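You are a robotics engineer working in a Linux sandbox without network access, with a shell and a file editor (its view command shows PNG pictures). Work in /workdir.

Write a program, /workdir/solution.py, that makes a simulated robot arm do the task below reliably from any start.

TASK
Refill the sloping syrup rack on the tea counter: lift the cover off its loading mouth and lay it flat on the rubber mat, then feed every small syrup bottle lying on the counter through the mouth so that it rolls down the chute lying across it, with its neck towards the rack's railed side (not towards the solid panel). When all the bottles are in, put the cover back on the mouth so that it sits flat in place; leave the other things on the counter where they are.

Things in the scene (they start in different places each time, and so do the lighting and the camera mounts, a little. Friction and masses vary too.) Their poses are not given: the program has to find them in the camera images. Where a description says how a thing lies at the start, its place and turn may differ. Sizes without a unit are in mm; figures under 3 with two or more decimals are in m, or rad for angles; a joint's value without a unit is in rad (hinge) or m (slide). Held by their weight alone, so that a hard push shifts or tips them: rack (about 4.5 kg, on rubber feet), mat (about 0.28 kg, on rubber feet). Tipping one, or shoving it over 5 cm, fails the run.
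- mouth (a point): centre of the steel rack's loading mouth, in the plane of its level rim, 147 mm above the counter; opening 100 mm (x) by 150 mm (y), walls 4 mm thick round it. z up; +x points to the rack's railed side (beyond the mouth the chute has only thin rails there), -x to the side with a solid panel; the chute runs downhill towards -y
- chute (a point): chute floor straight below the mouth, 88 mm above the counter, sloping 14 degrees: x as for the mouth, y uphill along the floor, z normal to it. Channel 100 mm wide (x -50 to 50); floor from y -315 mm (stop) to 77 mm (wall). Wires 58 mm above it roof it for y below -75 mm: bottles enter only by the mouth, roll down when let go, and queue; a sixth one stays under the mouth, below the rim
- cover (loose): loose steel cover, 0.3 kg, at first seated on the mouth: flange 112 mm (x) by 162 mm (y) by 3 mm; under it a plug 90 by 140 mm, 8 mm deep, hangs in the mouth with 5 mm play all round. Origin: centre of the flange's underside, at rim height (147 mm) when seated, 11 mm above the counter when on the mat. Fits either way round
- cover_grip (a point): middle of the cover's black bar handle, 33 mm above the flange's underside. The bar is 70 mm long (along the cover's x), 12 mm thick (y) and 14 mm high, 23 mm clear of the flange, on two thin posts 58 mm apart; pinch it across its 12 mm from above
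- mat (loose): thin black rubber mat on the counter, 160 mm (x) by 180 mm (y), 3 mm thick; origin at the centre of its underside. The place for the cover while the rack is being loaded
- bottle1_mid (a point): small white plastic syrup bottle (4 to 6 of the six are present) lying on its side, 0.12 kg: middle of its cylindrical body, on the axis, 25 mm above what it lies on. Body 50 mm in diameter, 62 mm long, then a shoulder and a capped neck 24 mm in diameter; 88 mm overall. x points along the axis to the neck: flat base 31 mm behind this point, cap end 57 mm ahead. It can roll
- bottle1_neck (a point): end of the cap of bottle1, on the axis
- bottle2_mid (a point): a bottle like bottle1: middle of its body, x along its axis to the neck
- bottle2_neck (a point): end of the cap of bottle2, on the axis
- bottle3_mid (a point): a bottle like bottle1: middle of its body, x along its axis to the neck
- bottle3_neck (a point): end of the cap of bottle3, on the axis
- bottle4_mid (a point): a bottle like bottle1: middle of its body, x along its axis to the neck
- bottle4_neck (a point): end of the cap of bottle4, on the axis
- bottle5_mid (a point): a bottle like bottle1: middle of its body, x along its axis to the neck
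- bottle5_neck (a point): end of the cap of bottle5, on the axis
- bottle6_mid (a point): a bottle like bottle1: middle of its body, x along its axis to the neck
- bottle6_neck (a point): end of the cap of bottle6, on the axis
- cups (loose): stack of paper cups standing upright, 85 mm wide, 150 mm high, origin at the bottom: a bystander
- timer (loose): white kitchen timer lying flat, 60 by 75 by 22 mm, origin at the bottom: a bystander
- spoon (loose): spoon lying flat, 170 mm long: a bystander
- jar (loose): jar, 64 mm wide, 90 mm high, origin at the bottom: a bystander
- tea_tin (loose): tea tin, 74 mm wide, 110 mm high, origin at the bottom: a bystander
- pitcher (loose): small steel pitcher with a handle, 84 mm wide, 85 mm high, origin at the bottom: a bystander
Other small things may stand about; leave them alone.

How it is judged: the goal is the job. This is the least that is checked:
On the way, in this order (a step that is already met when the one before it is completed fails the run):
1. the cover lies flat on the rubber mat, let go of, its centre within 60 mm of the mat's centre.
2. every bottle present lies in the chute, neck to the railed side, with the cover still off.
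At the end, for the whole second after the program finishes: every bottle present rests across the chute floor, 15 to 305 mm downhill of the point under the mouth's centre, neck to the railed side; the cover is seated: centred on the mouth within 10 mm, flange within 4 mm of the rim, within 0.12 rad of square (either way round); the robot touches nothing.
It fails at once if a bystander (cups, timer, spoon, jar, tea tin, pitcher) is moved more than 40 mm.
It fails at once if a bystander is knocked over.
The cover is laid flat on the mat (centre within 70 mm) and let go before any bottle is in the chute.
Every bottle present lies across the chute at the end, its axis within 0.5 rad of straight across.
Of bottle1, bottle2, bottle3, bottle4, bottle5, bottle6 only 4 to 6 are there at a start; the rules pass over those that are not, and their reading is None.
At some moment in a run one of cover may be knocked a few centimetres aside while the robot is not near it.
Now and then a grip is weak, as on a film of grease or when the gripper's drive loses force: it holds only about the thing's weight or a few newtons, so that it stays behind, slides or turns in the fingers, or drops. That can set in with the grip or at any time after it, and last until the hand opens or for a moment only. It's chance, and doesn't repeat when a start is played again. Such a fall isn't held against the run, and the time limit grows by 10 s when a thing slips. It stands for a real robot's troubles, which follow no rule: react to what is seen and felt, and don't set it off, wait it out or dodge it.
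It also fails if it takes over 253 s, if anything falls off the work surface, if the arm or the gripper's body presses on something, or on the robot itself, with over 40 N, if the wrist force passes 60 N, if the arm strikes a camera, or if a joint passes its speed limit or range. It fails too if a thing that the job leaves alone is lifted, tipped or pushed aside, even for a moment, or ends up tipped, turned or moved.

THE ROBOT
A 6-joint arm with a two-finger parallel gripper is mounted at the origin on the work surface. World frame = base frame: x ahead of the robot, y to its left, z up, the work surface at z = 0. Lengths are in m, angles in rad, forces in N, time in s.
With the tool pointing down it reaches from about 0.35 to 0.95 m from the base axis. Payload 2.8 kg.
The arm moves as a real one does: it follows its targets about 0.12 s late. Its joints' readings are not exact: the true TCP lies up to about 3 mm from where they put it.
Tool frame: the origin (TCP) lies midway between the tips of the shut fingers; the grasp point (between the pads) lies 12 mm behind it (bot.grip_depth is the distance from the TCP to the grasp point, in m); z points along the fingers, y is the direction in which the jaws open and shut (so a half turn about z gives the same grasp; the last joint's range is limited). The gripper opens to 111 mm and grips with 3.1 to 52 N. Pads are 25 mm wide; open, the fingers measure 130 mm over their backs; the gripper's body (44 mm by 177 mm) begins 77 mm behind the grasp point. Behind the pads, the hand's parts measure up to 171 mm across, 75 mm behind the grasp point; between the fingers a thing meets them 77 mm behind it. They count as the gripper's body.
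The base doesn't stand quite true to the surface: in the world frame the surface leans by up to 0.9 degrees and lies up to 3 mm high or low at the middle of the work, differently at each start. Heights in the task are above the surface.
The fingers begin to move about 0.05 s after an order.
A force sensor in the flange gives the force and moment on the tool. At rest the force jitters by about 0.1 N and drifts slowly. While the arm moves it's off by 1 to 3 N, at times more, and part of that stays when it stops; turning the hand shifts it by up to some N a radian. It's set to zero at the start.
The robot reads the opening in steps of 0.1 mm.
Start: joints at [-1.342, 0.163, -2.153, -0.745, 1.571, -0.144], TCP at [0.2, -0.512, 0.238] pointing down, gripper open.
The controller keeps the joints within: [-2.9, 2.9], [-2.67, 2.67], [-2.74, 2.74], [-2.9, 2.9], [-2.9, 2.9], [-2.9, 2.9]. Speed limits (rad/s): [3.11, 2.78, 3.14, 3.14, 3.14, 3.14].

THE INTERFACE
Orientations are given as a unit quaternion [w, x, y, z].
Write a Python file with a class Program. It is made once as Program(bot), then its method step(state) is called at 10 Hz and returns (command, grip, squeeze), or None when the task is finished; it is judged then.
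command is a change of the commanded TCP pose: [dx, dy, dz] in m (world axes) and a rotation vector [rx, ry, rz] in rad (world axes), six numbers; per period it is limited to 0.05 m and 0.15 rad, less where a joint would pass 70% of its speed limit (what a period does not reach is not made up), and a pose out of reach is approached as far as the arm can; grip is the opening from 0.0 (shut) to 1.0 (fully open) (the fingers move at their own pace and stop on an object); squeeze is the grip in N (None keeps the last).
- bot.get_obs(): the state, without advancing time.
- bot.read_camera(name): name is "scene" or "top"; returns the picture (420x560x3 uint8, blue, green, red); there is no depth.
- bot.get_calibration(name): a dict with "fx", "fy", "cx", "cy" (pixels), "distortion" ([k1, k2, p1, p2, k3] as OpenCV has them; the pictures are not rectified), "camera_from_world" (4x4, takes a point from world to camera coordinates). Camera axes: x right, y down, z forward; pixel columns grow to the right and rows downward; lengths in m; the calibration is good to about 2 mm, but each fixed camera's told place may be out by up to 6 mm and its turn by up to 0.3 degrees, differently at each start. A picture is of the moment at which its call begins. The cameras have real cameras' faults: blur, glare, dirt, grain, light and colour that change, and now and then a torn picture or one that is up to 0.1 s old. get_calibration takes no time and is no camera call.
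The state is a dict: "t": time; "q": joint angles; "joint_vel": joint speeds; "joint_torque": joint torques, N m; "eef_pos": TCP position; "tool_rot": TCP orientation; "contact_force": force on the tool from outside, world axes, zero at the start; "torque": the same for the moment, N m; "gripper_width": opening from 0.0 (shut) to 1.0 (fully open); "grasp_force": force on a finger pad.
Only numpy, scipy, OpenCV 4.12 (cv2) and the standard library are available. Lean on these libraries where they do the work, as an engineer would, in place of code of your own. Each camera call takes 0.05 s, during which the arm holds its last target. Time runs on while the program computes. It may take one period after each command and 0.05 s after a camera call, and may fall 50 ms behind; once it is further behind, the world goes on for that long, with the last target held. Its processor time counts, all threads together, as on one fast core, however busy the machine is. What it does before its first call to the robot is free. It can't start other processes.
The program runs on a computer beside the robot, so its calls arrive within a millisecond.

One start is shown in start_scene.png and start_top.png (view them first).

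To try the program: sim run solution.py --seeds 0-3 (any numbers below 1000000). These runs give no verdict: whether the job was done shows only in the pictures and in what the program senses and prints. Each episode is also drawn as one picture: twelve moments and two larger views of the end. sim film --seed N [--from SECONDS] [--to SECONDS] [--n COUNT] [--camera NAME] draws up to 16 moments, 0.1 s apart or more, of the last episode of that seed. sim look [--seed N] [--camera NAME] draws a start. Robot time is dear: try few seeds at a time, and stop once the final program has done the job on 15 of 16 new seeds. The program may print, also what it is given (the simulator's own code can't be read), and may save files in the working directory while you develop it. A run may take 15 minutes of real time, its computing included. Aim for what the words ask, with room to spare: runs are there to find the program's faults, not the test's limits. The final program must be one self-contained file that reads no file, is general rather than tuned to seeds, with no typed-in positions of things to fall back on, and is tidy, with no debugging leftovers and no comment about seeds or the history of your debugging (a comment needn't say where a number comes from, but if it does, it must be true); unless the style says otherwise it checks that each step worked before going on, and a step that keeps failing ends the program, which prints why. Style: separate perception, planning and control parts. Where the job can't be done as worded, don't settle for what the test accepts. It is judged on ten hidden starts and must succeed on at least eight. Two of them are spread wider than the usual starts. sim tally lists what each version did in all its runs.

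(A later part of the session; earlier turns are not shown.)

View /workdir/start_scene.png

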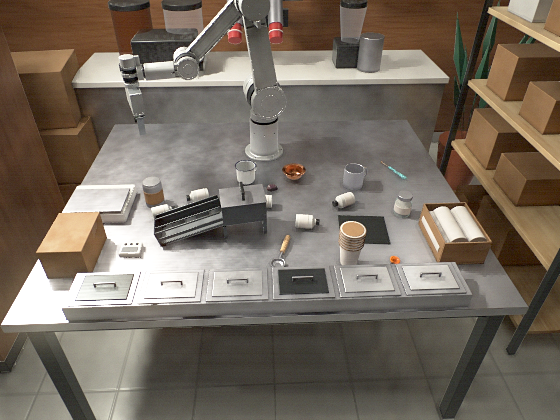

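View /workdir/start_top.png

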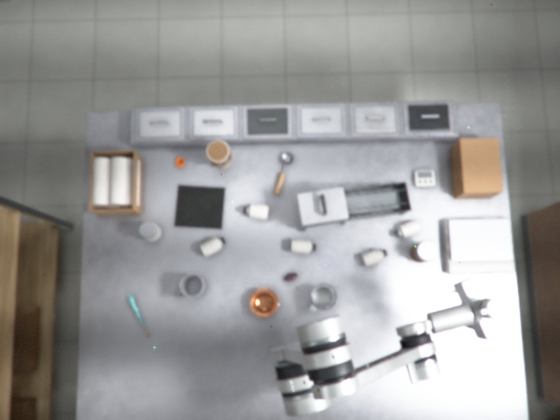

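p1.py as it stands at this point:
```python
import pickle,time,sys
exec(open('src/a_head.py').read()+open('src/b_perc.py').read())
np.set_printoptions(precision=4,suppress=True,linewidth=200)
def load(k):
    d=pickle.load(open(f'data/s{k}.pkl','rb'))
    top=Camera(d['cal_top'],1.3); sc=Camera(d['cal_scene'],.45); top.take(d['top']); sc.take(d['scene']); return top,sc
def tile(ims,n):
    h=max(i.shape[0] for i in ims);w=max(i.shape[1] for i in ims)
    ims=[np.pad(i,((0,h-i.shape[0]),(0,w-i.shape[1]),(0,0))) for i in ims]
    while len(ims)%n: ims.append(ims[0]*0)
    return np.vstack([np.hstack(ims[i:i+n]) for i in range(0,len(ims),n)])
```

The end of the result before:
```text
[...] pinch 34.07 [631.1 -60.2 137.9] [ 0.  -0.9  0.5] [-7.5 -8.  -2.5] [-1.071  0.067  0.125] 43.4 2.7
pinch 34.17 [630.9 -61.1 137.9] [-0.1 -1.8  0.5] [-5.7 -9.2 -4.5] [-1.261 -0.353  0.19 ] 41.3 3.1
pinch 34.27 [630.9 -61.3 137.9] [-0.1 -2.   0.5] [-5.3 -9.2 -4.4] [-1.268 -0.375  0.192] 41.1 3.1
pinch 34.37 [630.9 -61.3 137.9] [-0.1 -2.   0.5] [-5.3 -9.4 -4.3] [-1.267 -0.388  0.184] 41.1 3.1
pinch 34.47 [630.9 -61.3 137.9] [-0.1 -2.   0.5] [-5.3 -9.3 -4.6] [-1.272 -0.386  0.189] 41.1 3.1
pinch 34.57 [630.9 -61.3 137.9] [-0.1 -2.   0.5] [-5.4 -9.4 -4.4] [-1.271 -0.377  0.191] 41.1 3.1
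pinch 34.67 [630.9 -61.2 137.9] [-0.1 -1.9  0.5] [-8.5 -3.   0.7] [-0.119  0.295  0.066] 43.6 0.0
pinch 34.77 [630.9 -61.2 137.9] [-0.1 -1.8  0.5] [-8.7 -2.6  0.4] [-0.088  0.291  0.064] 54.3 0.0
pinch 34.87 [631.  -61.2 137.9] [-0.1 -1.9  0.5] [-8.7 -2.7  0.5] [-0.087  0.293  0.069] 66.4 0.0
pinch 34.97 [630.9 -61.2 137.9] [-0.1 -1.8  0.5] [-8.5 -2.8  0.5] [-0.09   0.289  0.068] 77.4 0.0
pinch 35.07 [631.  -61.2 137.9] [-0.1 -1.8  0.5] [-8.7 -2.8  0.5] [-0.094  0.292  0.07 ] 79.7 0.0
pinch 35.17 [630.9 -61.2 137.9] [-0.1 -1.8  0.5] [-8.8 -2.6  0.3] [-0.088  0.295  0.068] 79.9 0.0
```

```bash
cd /workdir; cat > p5.py <<'E'
from p1 import *
from multiprocessing import Pool
R=pickle.load(open('data/racks.pkl','rb'))
def fit_sl(cam,b,sl,hid=None,grid=True):
    m=Match(cam,level(BOTTLE,b,.025),hid,margin=5)
    if m.visible<.3: return b,0,sl
    f=lambda p: m.residual(level(BOTTLE,p[:3],.025,p[3:]))
    def sc(s):
        v=1-np.sum(f(np.r_[b,s])**2); return v-(m.mix['shadow']>0)
    if grid: sl=max([sl]+[r*heading(a)[:2] for r in(.45,.9) for a in np.arange(8)*np.pi/4],key=sc)
    p=minimise(lambda p:np.r_[f(p),.1*(p[3:]-sl)],np.r_[b,sl],(.0015,.0015,.035,.08,.08))
    return p[:3],1-np.sum(f(p)**2),p[3:]
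def one(k):
    top,sc=load(k);o=[];t=time.time()
    sl=find_slant((top,sc),[level(RACK,r,0) for r in R[k]]);t1=time.time()
    p,s,_=fit_level(top,RACK,R[k][0],0,sl); q,s2,_=fit_level(sc,RACK,R[k][1],0,sl)
    hid=sc.silhouette(level(RACK,q,0),2); ht=top.silhouette(level(RACK,p,0),0)
    sc.position[:2]-=(q-p)[:2]-[.004,0]
    c=search(top,BOTTLE,.025,sl,np.arange(-np.pi,np.pi,np.pi/12),(.25,-.55,.85,.55),8,hidden=ht,plausible=looks_like_bottle)
    D=[];txt=f'{k} {sl} {t1-t:.2f}\n'
    for b,v in c:
        b1,s1,mix=fit_level(top,BOTTLE,b,.025,sl,ht); b2,s2,_=fit_level(sc,BOTTLE,b1,.025,sl,hid)
        if not mix: continue
        c1,t1,l1=fit_sl(top,b1,sl,ht); c2,t2,l2=fit_sl(sc,b2,l1,hid)
        u=top.project(np.r_[b1[:2],.025]).astype(int); bg=np.median(top.grey[u[1]-15:u[1]+15,u[0]-15:u[0]+15])
        txt+=f'   {v:.2f} top {s1:.2f} {t1:.2f} sc {s2:.2f} {t2:.2f} cap {mix["cap"]/bg:.2f} {b1} {(b2-b1)*1e3} {(c2-c1)*1e3} {l1.round(1)} {l2.round(1)}\n'
        if t1>.75 and t2>.7 and mix['cap']/bg<-.2: D.append(np.r_[b2-b1,c2-c1])
    D=np.array(D); D[:,[0,1,3,4]]-=D[:,[0,1,3,4]].mean(0)
    return txt,D
np.set_printoptions(precision=2)
r=Pool(4).map(one,range(16))
for a,_ in r: print(a,end='')
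print(np.vstack([d for _,d in r]).std(0)*1e3)
E
time OMP_NUM_THREADS=1 python3 p5.py
```

```text
0 [0.15 0.35] 0.65
   0.86 top 0.93 0.96 sc 0.00 0.00 cap -0.40 [ 0.54 -0.05  1.76] [0. 0. 0.] [-0.21  0.16 -4.59] [ 0.3 -0.5] [ 0.3 -0.5]
   0.85 top 0.87 0.85 sc 0.59 0.67 cap -0.01 [0.52 0.2  1.82] [-1.66  2.31 75.76] [-3.25  2.24 53.57] [ 0.1 -0.6] [ 0.4 -0.4]
   0.84 top 0.87 0.93 sc 0.91 0.91 cap -0.40 [ 0.5  -0.4  -0.63] [ 6.8   0.08 20.33] [ 6.24 -0.5  22.16] [ 0.2 -1. ] [ 0.3 -0.3]
   0.73 top 0.67 0.92 sc 0.79 0.86 cap -0.42 [ 0.31  0.31 -0.33] [-7.22  7.4  -3.35] [ -7.43   4.92 -28.92] [ 0.1 -0.6] [ 0.6 -0.6]
   0.68 top 0.62 0.66 sc 0.38 0.37 cap -0.11 [ 0.36  0.02 -3.09] [  6.28  14.32 168.08] [  6.2   15.03 150.88] [0.1 1. ] [-0.  -0.9]
   0.62 top 0.44 0.40 sc 0.14 0.26 cap 0.11 [ 0.34 -0.51 -2.97] [  7.83  -0.11 206.63] [ 13.4    1.52 225.75] [ 0.4 -0.6] [ 0.2 -0.5]
   0.61 top 0.69 0.80 sc 0.08 0.22 cap 0.06 [0.73 0.07 1.56] [ -1.4   -0.18 -20.91] [ 11.18  -0.27 -10.9 ] [0.3 0.1] [-0.9  0.6]
   0.59 top 0.51 0.74 sc 0.07 0.10 cap -0.05 [ 0.74  0.14 -1.66] [   3.88   -0.28 -152.64] [   5.1    -0.42 -170.07] [0.3 0. ] [-0.3 -0.3]
1 [-0.4  -0.85] 0.59
   0.93 top 0.94 0.94 sc 0.87 0.86 cap -0.50 [ 0.48 -0.   -1.49] [ 1.82 -0.09 44.01] [ 1.91 -0.11 39.19] [-0.5 -0.7] [-1. -0.]
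   0.90 top 0.92 0.94 sc 0.94 0.93 cap -0.47 [ 0.4  -0.43  1.55] [  6.     2.3  -69.32] [  5.21   2.41 -59.68] [-0.6 -0.6] [-0.   0.9]
   0.89 top 0.95 0.95 sc 0.94 0.92 cap -0.47 [ 0.47 -0.31  0.94] [  4.03   2.05 -34.12] [  4.02   1.77 -30.55] [-0.3 -0.4] [-0.1 -0.5]
   0.89 top 0.94 0.94 sc 0.84 0.84 cap -0.46 [ 0.45 -0.11 -0.7 ] [ 3.13 -2.03 -4.64] [ 3.17 -1.46  3.98] [-0.6 -0.6] [-0.5 -0.7]
   0.87 top 0.88 0.91 sc 0.83 0.85 cap -0.51 [ 0.41  0.13 -0.89] [ 3.22 -2.07 65.97] [ 2.98 -1.2  19.94] [-0.6 -0.5] [-0.5  0.6]
   0.84 top 0.87 0.84 sc 0.87 0.78 cap -0.60 [0.48 0.2  0.31] [ 3.81 -3.32 20.22] [  2.3   -0.39 -34.94] [-0.4 -0.5] [ 0.9 -0. ]
   0.71 top 0.73 0.58 sc 0.13 0.14 cap 0.08 [ 0.79 -0.26  1.57] [ -2.58   3.86 -18.85] [ -2.73   5.81 -25.74] [0.9 0.1] [ 0.9 -0.1]
   0.69 top 0.49 0.54 sc 0.25 0.24 cap -0.15 [0.84 0.55 1.74] [ -15.34   -4.21 -434.03] [ -15.36   -1.48 -459.43] [-0.2 -0.4] [ 0.6 -0.6]
2 [-0.15 -0.5 ] 0.65
   0.91 top 0.93 0.94 sc 0.90 0.93 cap -0.35 [ 0.37 -0.27 -0.45] [ 4.98  3.27 51.47] [ 4.77  3.02 47.06] [-0.2 -0.8] [0.4 0.8]
   0.89 top 0.95 0.94 sc 0.86 0.89 cap -0.44 [ 0.6  -0.41  1.29] [  4.64   3.17 -32.32] [  4.45   3.38 -39.19] [-0.1 -0.5] [-0. -1.]
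   0.89 top 0.93 0.92 sc 0.92 0.93 cap -0.36 [ 0.42 -0.42  1.29] [7.23 2.62 2.88] [ 7.    2.68 -1.08] [-0.2 -0.5] [-0.1 -1. ]
   0.88 top 0.93 0.92 sc 0.92 0.92 cap -0.50 [0.42 0.09 0.71] [ -4.56   3.81 -53.34] [ -4.56   3.81 -53.34] [-0.2 -0.5] [-0.2 -0.5]
   0.87 top 0.92 0.91 sc 0.91 0.92 cap -0.56 [0.47 0.2  0.4 ] [ -7.42   6.56 -63.37] [ -7.24   5.99 -43.42] [-0.2 -0.6] [-0.  -0.8]
   0.78 top 0.64 0.58 sc 0.15 0.14 cap -0.01 [0.26 0.19 1.17] [  23.02  -14.42 -472.06] [  20.84  -12.6  -454.09] [-0.2 -0.4] [ 0. -1.]
   0.77 top 0.50 0.57 sc 0.19 0.16 cap -0.00 [0.32 0.43 1.14] [  19.49    1.21 -186.43] [ 19.69   0.68 -93.92] [-0.4 -0.3] [-0.2 -0.5]
   0.70 top 0.94 0.93 sc 0.00 0.00 cap -0.33 [ 0.48  0.02 -1.74] [0. 0. 0.] [1.69 0.37 0.14] [-0.1 -0.5] [-0.1 -0.5]
3 [ 0.3  -0.75] 0.66
   0.89 top 0.88 0.93 sc 0.87 0.90 cap -0.37 [ 0.52 -0.29 -1.03] [ -2.2    1.37 -17.15] [-1.89  0.42  6.7 ] [ 0.6 -0.7] [ 0.6 -0.7]
   0.88 top 0.91 0.89 sc 0.93 0.93 cap -0.42 [ 0.48 -0.43 -1.22] [-2.28  0.99 51.56] [-2.56  0.89 51.01] [0.3 0.3] [ 0.7 -0.8]
   0.79 top 0.86 0.97 sc 0.82 0.93 cap -0.46 [0.36 0.26 1.71] [  6.53   0.33 179.81] [ 0.19 -0.79 16.59] [ 0.6 -0.3] [ 0.4 -0.2]
   0.79 top 0.83 0.83 sc 0.00 0.00 cap -0.07 [0.43 0.04 3.  ] [0. 0. 0.] [ 0.76  1.93 -2.23] [ 0.8 -0.6] [ 0.8 -0.6]
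   0.68 top 0.55 0.52 sc 0.21 0.32 cap -0.01 [0.85 0.16 1.58] [-2.62  0.1  -5.57] [ -2.12   0.36 -25.77] [-0.6  0.6] [-1.  -0.9]
   0.68 top 0.69 0.39 sc 0.28 0.32 cap -0.01 [ 0.61 -0.39  1.91] [  5.94  -2.96 201.36] [  6.47  -5.88 -73.34] [-1.1 -1.1] [ 1.4 -0.2]
   0.65 top 0.47 0.61 sc 0.00 0.00 cap -0.44 [ 0.49 -0.02  1.71] [0. 0. 0.] [  -1.48    7.2  -123.31] [0.1 0.6] [0.1 0.6]
   0.62 top 0.55 0.25 sc 0.00 0.00 cap -0.01 [0.42 0.1  1.63] [0. 0. 0.] [ -2.14  -0.92 -26.03] [-0.5 -0. ] [-0.5 -0. ]
4 [ 0.1 -0.9] 0.66
   0.93 top 0.95 0.95 sc 0.92 0.92 cap -0.46 [ 0.46  0.08 -1.52] [-5.18 -1.57 64.42] [-5.01 -1.46 71.18] [ 0.2 -0.7] [-0.3  0.3]
   0.90 top 0.94 0.95 sc 0.91 0.92 cap -0.44 [ 0.41 -0.21 -1.1 ] [ 1.05 -3.64 60.65] [ 1.49 -3.61 63.4 ] [ 0.2 -0.8] [ 0.3 -0.3]
   0.89 top 0.96 0.96 sc 0.87 0.85 cap -0.42 [ 0.49 -0.4  -1.73] [ 8.95 -2.26 18.83] [ 8.75 -2.1  27.15] [ 0.2 -0.9] [ 0.2 -0.9]
   0.87 top 0.94 0.94 sc 0.80 0.78 cap -0.44 [ 0.4  -0.36  1.7 ] [  5.76  -3.69 -69.58] [   5.82   -3.3  -111.16] [ 0.1 -0.7] [ 0.1 -0.9]
   0.65 top 0.62 0.61 sc 0.38 0.22 cap -0.19 [ 0.68 -0.42  1.88] [  6.08   1.23 102.23] [ 1.02 -0.27  1.11] [ 0.1 -0.9] [0.6 0.3]
   0.62 top 0.46 0.45 sc 0.19 0.27 cap -0.99 [0.44 0.42 2.9 ] [-17.23  -0.52 102.07] [-14.38  -4.07 121.98] [-0.  -1.1] [-0.5 -0.2]
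   0.60 top 0.46 0.43 sc 0.17 0.17 cap -0.02 [ 0.4  -0.5  -3.08] [-1.2   5.57 76.55] [-4.67  3.78 80.75] [ 0.3 -0.8] [ 0.2 -0.6]
   0.59 top 0.65 0.62 sc 0.15 0.19 cap 0.21 [ 0.8  -0.03  1.61] [  -6.36    1.06 -414.82] [  -7.48    6.68 -537.18] [0.5 1.2] [-0.6  0.5]
5 [ 0.15 -0.4 ] 0.64
   0.89 top 0.89 0.95 sc 0.00 0.00 cap -0.40 [ 0.51  0.03 -0.26] [0. 0. 0.] [ 1.71 -0.82  1.64] [ 0.8 -0.2] [ 0.8 -0.2]
   0.88 top 0.90 0.91 sc 0.72 0.75 cap -0.43 [ 0.58 -0.27  1.35] [  5.96   2.09 107.63] [  7.3    2.16 149.23] [-0.3  0.2] [-0.1  1.5]
   0.87 top 0.87 0.90 sc 0.77 0.80 cap -0.51 [ 0.46 -0.13 -0.18] [-0.06  1.96 46.41] [ 0.88  2.02 49.39] [ 0.7 -0.1] [ 0.4 -0. ]
   0.87 top 0.90 0.90 sc 0.68 0.68 cap -0.44 [ 0.48 -0.43  0.1 ] [  1.16   2.52 -20.71] [  1.82   3.64 -26.88] [ 0.6 -0.4] [ 0.4 -0. ]
   0.82 top 0.82 0.91 sc 0.54 0.74 cap -0.38 [ 0.43 -0.33 -0.33] [  4.84   6.14 -75.4 ] [  3.37   1.95 -18.2 ] [ 0.7 -0.4] [ 0.8 -0.3]
   0.80 top 0.88 0.93 sc 0.46 0.77 cap -0.38 [0.37 0.34 1.51] [  6.83   0.51 143.59] [ 2.53  1.43 67.53] [ 0.6 -0. ] [0.3 0.1]
   0.64 top 0.49 0.57 sc 0.54 0.53 cap -0.25 [ 0.37 -0.47  1.58] [  0.44  15.04 105.14] [  0.21  14.83 141.92] [-0.9 -0.1] [-0.3 -0. ]
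   0.61 top 0.56 0.51 sc 0.11 0.13 cap -0.18 [ 0.85  0.34 -1.62] [ 7.89 -6.47 47.72] [  9.23  -5.89 134.  ] [ 0.1 -0.4] [-0.2  0.3]
6 [-0.85 -0.4 ] 0.58
   0.93 top 0.94 0.94 sc 0.96 0.97 cap -0.51 [ 0.43 -0.19 -1.  ] [-0.58  4.25 13.21] [-0.17  4.22 27.31] [-0.8 -0.4] [0.2 0.3]
   0.92 top 0.94 0.94 sc 0.96 0.96 cap -0.52 [ 0.37 -0.34 -2.33] [-0.37  1.77 42.98] [-0.26  1.22 31.42] [-0.9 -0.5] [-0.3  0.3]
   0.90 top 0.87 0.87 sc 0.00 0.00 cap -0.40 [ 0.47 -0.08  1.78] [0. 0. 0.] [-0.56  0.15 -8.59] [ 0.3 -0.4] [ 0.3 -0.4]
   0.90 top 0.95 0.94 sc 0.95 0.95 cap -0.65 [0.42 0.11 0.35] [-8.29  5.05 16.7 ] [-8.23  5.14 18.57] [-0.9 -0.4] [-0.9  0. ]
   0.89 top 0.95 0.94 sc 0.95 0.95 cap -0.44 [ 0.48 -0.44 -0.87] [ 2.22  2.36 -2.52] [  2.36   2.64 -13.2 ] [-0.8 -0.5] [-0.5  0. ]
   0.89 top 0.90 0.93 sc 0.96 0.96 cap -0.50 [0.42 0.27 1.9 ] [-11.3    4.35 -61.18] [-11.65   5.2  -51.17] [-0.6 -0. ] [-0.6 -0. ]
   0.74 top 0.73 0.69 sc 0.44 0.35 cap 0.06 [ 0.68  0.4  -1.64] [-24.35  -3.89 137.02] [-25.7   -2.13 145.53] [-1.  -0.4] [-0.6 -0.6]
   0.67 top 0.61 0.54 sc 0.23 0.23 cap 0.03 [0.38 0.43 0.55] [-10.21  11.21 461.99] [-12.35  12.32 508.49] [-0.9 -0.4] [-0.5 -0.5]
7 [-0.1  -0.45] 0.61
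   0.90 top 0.92 0.92 sc 0.73 0.82 cap -0.42 [ 0.54 -0.41  1.81] [ 5.62 -3.07 84.63] [ 5.74 -3.06 67.19] [-0.3  0.3] [0.3 0.2]
   0.87 top 0.88 0.93 sc 0.83 0.85 cap -0.44 [ 0.45 -0.25  0.45] [ -1.74  -1.31 -39.94] [ -2.9   -0.07 -66.38] [ 0.8 -0. ] [0.8 0.6]
   0.86 top 0.89 0.91 sc 0.91 0.97 cap -0.51 [0.49 0.09 1.8 ] [ -7.64   0.02 -20.26] [-4.16  0.3  11.78] [0.6 0.1] [0.4 0.2]
   0.83 top 0.88 0.95 sc 0.74 0.85 cap -0.44 [ 0.41 -0.11 -1.35] [  -0.49   -0.45 -123.62] [  2.76  -0.66 -77.04] [ 0.7 -0. ] [ 1.  -0.1]
   0.63 top 0.67 0.85 sc 0.29 0.41 cap -0.02 [0.34 0.07 0.9 ] [ -17.55   -9.49 -227.38] [-33.31   8.02  42.92] [-0.4 -0.3] [-0.6 -0.6]
   0.60 top 0.28 0.40 sc 0.28 0.32 cap -0.11 [ 0.65 -0.56 -2.9 ] [-0.2   0.25 17.95] [  0.13   0.43 125.89] [-0.2 -1.1] [-0.  -0.6]
   0.60 top 0.50 0.51 sc 0.42 0.39 cap -0.11 [ 0.27 -0.08 -1.05] [ -16.71   -3.32 -215.32] [ -21.22   -4.54 -161.7 ] [0.7 0.1] [-0.5  0.6]
   0.59 top 0.51 0.52 sc 0.30 0.20 cap -0.17 [ 0.69 -0.42  2.04] [-4.34  2.25 83.34] [-6.82  0.5  30.74] [ 0.1 -0.4] [0.6 0.3]
8 [-0.05 -0.2 ] 0.44
   0.83 top 0.88 0.90 sc 0.81 0.84 cap -0.46 [ 0.41 -0.27 -1.15] [   7.33    1.85 -105.36] [  6.08   1.92 -82.97] [0.4 0.3] [0.1 0.2]
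   0.82 top 0.83 0.94 sc 0.67 0.67 cap -0.45 [0.5  0.28 0.3 ] [ 4.37 -5.75 26.55] [ 6.58 -1.12 -6.96] [0.5 0.6] [-1.   0.2]
   0.81 top 0.87 0.93 sc 0.85 0.87 cap -0.47 [0.42 0.16 0.01] [ 5.21 -2.1  28.67] [ 6.   -0.06 22.7 ] [0.4 0.6] [0.4 0.6]
   0.81 top 0.85 0.90 sc 0.68 0.70 cap -0.54 [ 0.5  -0.35 -0.57] [  3.15   3.45 -38.28] [ 2.3   3.26 15.33] [0.5 0.2] [0.2 0.3]
   0.78 top 0.81 0.90 sc 0.82 0.77 cap -0.45 [ 0.45 -0.16  0.  ] [  5.81  -0.35 150.15] [  7.     1.69 160.35] [0.5 0.3] [ 0.7 -1.2]
   0.78 top 0.86 0.91 sc 0.00 0.00 cap -0.37 [ 0.44  0.06 -0.72] [0. 0. 0.] [ 0.41  0.77 15.23] [0.5 0.5] [0.5 0.5]
   0.64 top 0.57 0.57 sc 0.42 0.42 cap 0.02 [ 0.36 -0.52 -3.04] [ 24.08   4.98 145.17] [ 24.25   4.37 120.62] [ 0.5 -0.7] [-0.  -0.4]
   0.59 top 0.43 0.46 sc 0.40 0.40 cap -0.18 [ 0.36 -0.47  2.57] [  -8.96    2.52 -413.71] [  -6.86    3.68 -545.3 ] [0.5 0.2] [0.4 0.2]
9 [0.25 0.65] 0.56
   0.86 top 0.89 0.93 sc 0.88 0.91 cap -0.45 [ 0.49 -0.43  1.15] [ -0.36   0.68 -10.94] [ -1.39   1.13 -23.97] [ 0.4 -0.9] [ 0.4 -0.9]
   0.82 top 0.89 0.94 sc 0.00 0.00 cap -0.29 [ 0.55 -0.07 -1.95] [0. 0. 0.] [-0.71  0.09 19.18] [ 0.4 -0.7] [ 0.4 -0.7]
   0.81 top 0.86 0.92 sc 0.81 0.82 cap -0.26 [ 0.42 -0.12  0.49] [-0.84  1.05  5.45] [-1.    0.88 11.32] [ 0.3 -0.8] [ 0.3 -0.6]
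   0.78 top 0.84 0.91 sc 0.00 0.00 cap -0.33 [0.48 0.09 0.28] [0. 0. 0.] [ -1.11   0.86 -32.03] [ 0.2 -0.7] [ 0.2 -0.7]
   0.71 top 0.83 0.94 sc 0.64 0.76 cap -0.49 [0.49 0.24 2.18] [ -5.48  -1.05 -38.41] [-2.61  0.54 -8.88] [ 0.1 -0.5] [ 0.6 -0.7]
   0.68 top 0.73 0.69 sc 0.00 0.49 cap 0.02 [ 0.61  0.16 -2.95] [ 3.87 -5.66 97.52] [-0.08 -3.5  59.03] [-0.4  0.1] [0.1 0.5]
   0.66 top 0.60 0.65 sc 0.28 0.29 cap -0.15 [ 0.37  0.03 -3.05] [  7.16   5.6  -79.03] [  6.9    6.49 -75.44] [0.  1.1] [-0.6 -0.6]
   0.63 top 0.42 0.46 sc 0.28 0.25 cap -0.07 [0.71 0.54 0.14] [   4.5    -3.58 -207.94] [   2.78   -9.5  -155.46] [0.3 0.3] [-0.2  1. ]
10 [0.15 0.05] 0.57
   0.88 top 0.89 0.90 sc 0.62 0.63 cap -0.55 [ 0.4  -0.38  1.71] [-2.27 -0.05 86.29] [-2.18  0.26 67.26] [-0.1  0.5] [-0.3  0.4]
   0.88 top 0.90 0.93 sc 0.87 0.86 cap -0.51 [ 0.49 -0.33  1.57] [ -0.45   1.35 -12.04] [ 1.19  1.18 21.55] [ 0.7 -0.7] [0.9 0. ]
   0.87 top 0.93 0.94 sc 0.88 0.94 cap -0.48 [ 0.51 -0.    1.55] [-0.86  1.85 15.36] [-2.97  2.4   6.08] [ 0.6 -0.5] [ 0.6 -0.5]
   0.84 top 0.88 0.94 sc 0.95 0.95 cap -0.43 [ 0.46 -0.16 -1.92] [-1.3   2.97 62.  ] [-1.88  2.55 94.21] [ 0.5 -0.7] [-0.6  0.6]
   0.69 top 0.55 0.54 sc 0.00 0.00 cap 0.02 [ 0.51 -0.18  1.17] [0. 0. 0.] [ -0.76  -1.18 -29.94] [-0.6 -0.2] [-0.6 -0.2]
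   0.63 top 0.57 0.66 sc 0.21 0.23 cap -0.05 [0.67 0.13 1.61] [  -2.65    6.17 -137.77] [  -3.26    8.05 -184.71] [0.2 0.1] [-0.1  0. ]
   0.62 top 0.40 0.44 sc 0.08 0.11 cap 0.20 [ 0.33 -0.49 -1.  ] [  -0.35    5.36 -201.67] [   0.06    7.11 -412.16] [0.3 0.3] [0.3 0.5]
   0.61 top 0.72 0.74 sc 0.19 0.17 cap -0.00 [ 0.51  0.54 -2.36] [ 0.99 -0.44 21.92] [ 1.4  -1.33 48.47] [ 0.6 -0.4] [ 0.  -0.9]
11 [-0.2  0.1] 0.56
   0.83 top 0.87 0.90 sc 0.72 0.77 cap -0.39 [0.43 0.08 0.17] [  0.85   4.87 -53.31] [  1.42   4.55 -34.64] [0.1 0.6] [0.4 0.3]
   0.81 top 0.85 0.90 sc 0.83 0.90 cap -0.25 [ 0.33  0.31 -1.01] [  4.73   0.6  -39.5 ] [ 3.81  0.61 11.56] [0.6 0.5] [0.4 0.3]
   0.79 top 0.82 0.85 sc 0.57 0.63 cap -0.28 [ 0.43 -0.48  1.06] [-0.42 -0.83 31.77] [ -3.35   0.28 -40.23] [0.7 0.6] [ 0.3 -0.1]
   0.77 top 0.82 0.88 sc 0.00 0.00 cap -0.21 [ 0.46 -0.1   0.38] [0. 0. 0.] [ -0.7    1.62 -11.28] [1.  0.2] [1.  0.2]
   0.71 top 0.75 0.83 sc 0.49 0.64 cap -0.28 [ 0.36 -0.42  0.78] [-0.38 -2.34 64.71] [ -1.97   0.09 -16.25] [ 0.7 -0. ] [0.5 0.1]
   0.64 top 0.53 0.59 sc 0.19 0.21 cap 0.00 [ 0.4   0.26 -0.55] [ 4.6   0.96 45.66] [  8.3    8.25 178.99] [-0.2  0.3] [-0.7  0.9]
   0.60 top 0.54 0.73 sc 0.00 0.91 cap -0.01 [ 0.36  0.01 -0.2 ] [ 17.77   8.28 103.09] [  9.76  -2.42 -79.23] [-0.6 -0.1] [-0.7 -0.8]
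   0.56 top 0.46 0.58 sc 0.08 0.14 cap 0.09 [ 0.72  0.29 -1.68] [-2.87  8.95 14.91] [ -2.31  -3.29 -52.8 ] [-0.9 -0.5] [-1.1 -0.7]
12 [0.  0.5] 0.60
   0.90 top 0.94 0.94 sc 0.90 0.93 cap -0.58 [ 0.4   0.25 -1.25] [ 6.68 -2.11 44.94] [ 5.86 -2.81 69.03] [-0.1  0.6] [-0.   0.9]
   0.89 top 0.93 0.93 sc 0.89 0.87 cap -0.74 [ 0.5 -0.4 -0.2] [-1.69  0.77  2.08] [-1.91  0.2  17.52] [-0.   0.5] [-0.1  0.5]
   0.89 top 0.88 0.91 sc 0.00 0.00 cap -0.57 [ 0.49 -0.11  0.75] [0. 0. 0.] [ -2.86   3.76 -43.5 ] [-0.1  0.7] [-0.1  0.7]
   0.88 top 0.88 0.91 sc 0.72 0.77 cap -0.52 [0.47 0.04 0.61] [ 6.12 -1.89 52.56] [ 5.88 -1.58 26.21] [-0.2  0.8] [0.  0.9]
   0.81 top 0.87 0.86 sc 0.78 0.75 cap -0.63 [ 0.52 -0.3   1.39] [-2.17 -2.25 28.5 ] [-3.12 -2.08 39.71] [-0.1  0.5] [ 0.9 -0.1]
   0.68 top 0.59 0.67 sc 0.17 0.22 cap -0.41 [ 0.35 -0.42  1.23] [   0.93    5.06 -146.07] [  -2.36    8.27 -247.31] [-0.3  0.9] [-0.4  1.7]
   0.61 top 0.60 0.54 sc 0.07 0.10 cap -0.10 [ 0.25  0.06 -1.49] [  0.34   1.01 -14.21] [  0.4    4.23 -76.69] [-0.   0.5] [-0.8 -1.1]
   0.60 top 0.71 0.71 sc 0.26 0.22 cap 0.01 [ 0.5   0.15 -2.93] [ 3.73 -4.45  8.58] [ 3.76 -4.61 -5.57] [1.2 0.1] [0.  0.9]
13 [-0.55  0.4 ] 0.72
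   0.92 top 0.90 0.94 sc 0.91 0.93 cap -0.64 [ 0.43 -0.25 -0.77] [ 1.99  1.91 10.76] [ 0.03 -0.37 39.54] [-0.6  0.1] [-0.3  0.3]
   0.87 top 0.92 0.93 sc 0.96 0.95 cap -0.61 [ 0.41 -0.13 -0.66] [  3.21   2.45 -43.15] [ 2.08  0.73 -6.2 ] [-0.6  0.2] [0.5 0. ]
   0.86 top 0.97 0.96 sc 0.96 0.96 cap -0.51 [0.33 0.35 0.1 ] [  5.21   1.76 -12.63] [  5.27   1.96 -14.58] [-0.6  0.4] [-0.6  0.4]
   0.83 top 0.86 0.86 sc 0.90 0.91 cap -0.52 [0.5  0.16 1.3 ] [-0.54  0.86 -2.64] [-0.21  0.26 22.15] [-0.6  0.4] [-0.2  0.3]
   0.73 top 0.59 0.74 sc 0.18 0.20 cap -0.00 [ 0.66 -0.41 -1.31] [ -0.83  -0.42 -11.54] [ 2.81 -0.84 59.5 ] [ 0.6 -0.1] [-1.   0.1]
   0.73 top 0.52 0.53 sc 0.34 0.33 cap -0.06 [ 0.4  -0.47 -0.06] [   4.47   10.76 -209.  ] [   5.45   18.31 -253.06] [-1.   0.6] [-1.4  0.5]
   0.68 top 0.62 0.55 sc 0.04 0.14 cap 0.00 [ 0.62  0.25 -0.41] [ 0.65 -0.29  7.17] [  7.94  -3.82 238.31] [-0.6  0.4] [ 0.8 -0.5]
   0.68 top 0.66 0.60 sc 0.25 0.24 cap -0.04 [ 0.85 -0.3   1.55] [-3.12 -9.04 -1.09] [ -1.59  -7.92 -44.88] [-0.6 -0.6] [-0.3  0.1]
14 [-0.05  0.15] 0.58
   0.85 top 0.89 0.92 sc 0.87 0.88 cap -0.52 [ 0.51 -0.4   0.44] [ -2.06   4.96 -14.97] [ -1.91   5.35 -23.66] [ 0.  -0.9] [ 0.  -0.9]
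   0.85 top 0.88 0.91 sc 0.90 0.92 cap -0.42 [ 0.47 -0.23  0.36] [-2.7   4.73  0.27] [ -3.24   5.8  -16.32] [-0.1 -0.9] [ 0.1 -0.8]
   0.85 top 0.88 0.88 sc 0.90 0.90 cap -0.49 [ 0.5  -0.31  0.14] [-1.52  6.47 -1.91] [-1.52  6.47 -1.91] [-0.  -0.9] [-0.  -0.9]
   0.83 top 0.86 0.93 sc 0.82 0.86 cap -0.51 [ 0.48 -0.03 -0.49] [ -0.99   3.8  -16.01] [ -1.21   3.93 -41.7 ] [-0.  -0.7] [ 1.1 -0.2]
   0.71 top 0.66 0.91 sc 0.44 0.74 cap -0.50 [ 0.38  0.22 -0.05] [-1.62  3.69 76.54] [-3.3  -1.02 38.51] [-0.1 -0.6] [-0.2 -0.3]
   0.68 top 0.55 0.55 sc 0.28 0.25 cap -0.07 [ 0.38 -0.54 -3.13] [  5.61  -2.64 -64.39] [  6.29  -2.72 -57.01] [0.3 0.4] [-0.9  0. ]
   0.61 top 0.54 0.62 sc 0.30 0.26 cap -0.08 [ 0.64 -0.47  2.08] [ -0.08   1.08 119.19] [ -1.5    0.43 126.34] [ 0.5 -0.4] [-0.2 -0.9]
   0.61 top 0.69 0.67 sc 0.00 0.85 cap 0.03 [0.47 0.09 2.99] [0. 0. 0.] [  4.76  -2.14 -82.34] [-0.1  0.1] [ 0.9 -0.9]
15 [-0.2  0.6] 0.54
   0.89 top 0.90 0.91 sc 0.00 0.00 cap -0.65 [ 0.5  -0.    1.86] [0. 0. 0.] [-3.39 -0.88 -2.04] [-0.3  0.4] [-0.3  0.4]
   0.87 top 0.90 0.91 sc 0.87 0.87 cap -0.51 [0.53 0.12 0.87] [ 1.35  2.31 35.54] [ 1.76  0.63 34.2 ] [-0.3  0.5] [-0.  -0.4]
   0.87 top 0.91 0.91 sc 0.85 0.85 cap -0.51 [ 0.33  0.32 -0.74] [ 0.33  2.96 -2.14] [-0.36  2.16  7.96] [-0.3  0.5] [ 0.3 -0.2]
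   0.84 top 0.76 0.90 sc 0.96 0.96 cap -0.59 [ 0.44 -0.12  0.56] [ 9.3   1.46 20.53] [ 7.3   2.43 -2.35] [-0.3  0.4] [-0.3  0.4]
   0.84 top 0.78 0.91 sc 0.94 0.94 cap -0.60 [ 0.4  -0.28  2.11] [  10.56    6.05 -140.59] [  7.61   2.35 -59.32] [-0.4  0.3] [-0.3  0.4]
   0.72 top 0.61 0.64 sc 0.09 0.10 cap -0.04 [ 0.38 -0.42 -0.44] [-0.33  1.08 14.53] [-4.56  2.3  36.8 ] [-0.6  0.9] [0.1 0.9]
   0.71 top 0.64 0.61 sc 0.08 0.18 cap -0.13 [0.85 0.3  1.63] [-0.81 -0.34 75.38] [  1.47   0.18 144.3 ] [-0.2  0.8] [-0.8  0.3]
   0.71 top 0.74 0.75 sc 0.22 0.28 cap 0.00 [ 0.28 -0.16 -1.14] [16.18  5.93 46.94] [ 7.17  1.98 48.74] [-0.3  0.6] [0.3 0.8]
[ 3.83  1.54 60.07  3.53  1.38 49.83]

real	0m13.357s
user	0m46.128s
sys	0m0.467s
```

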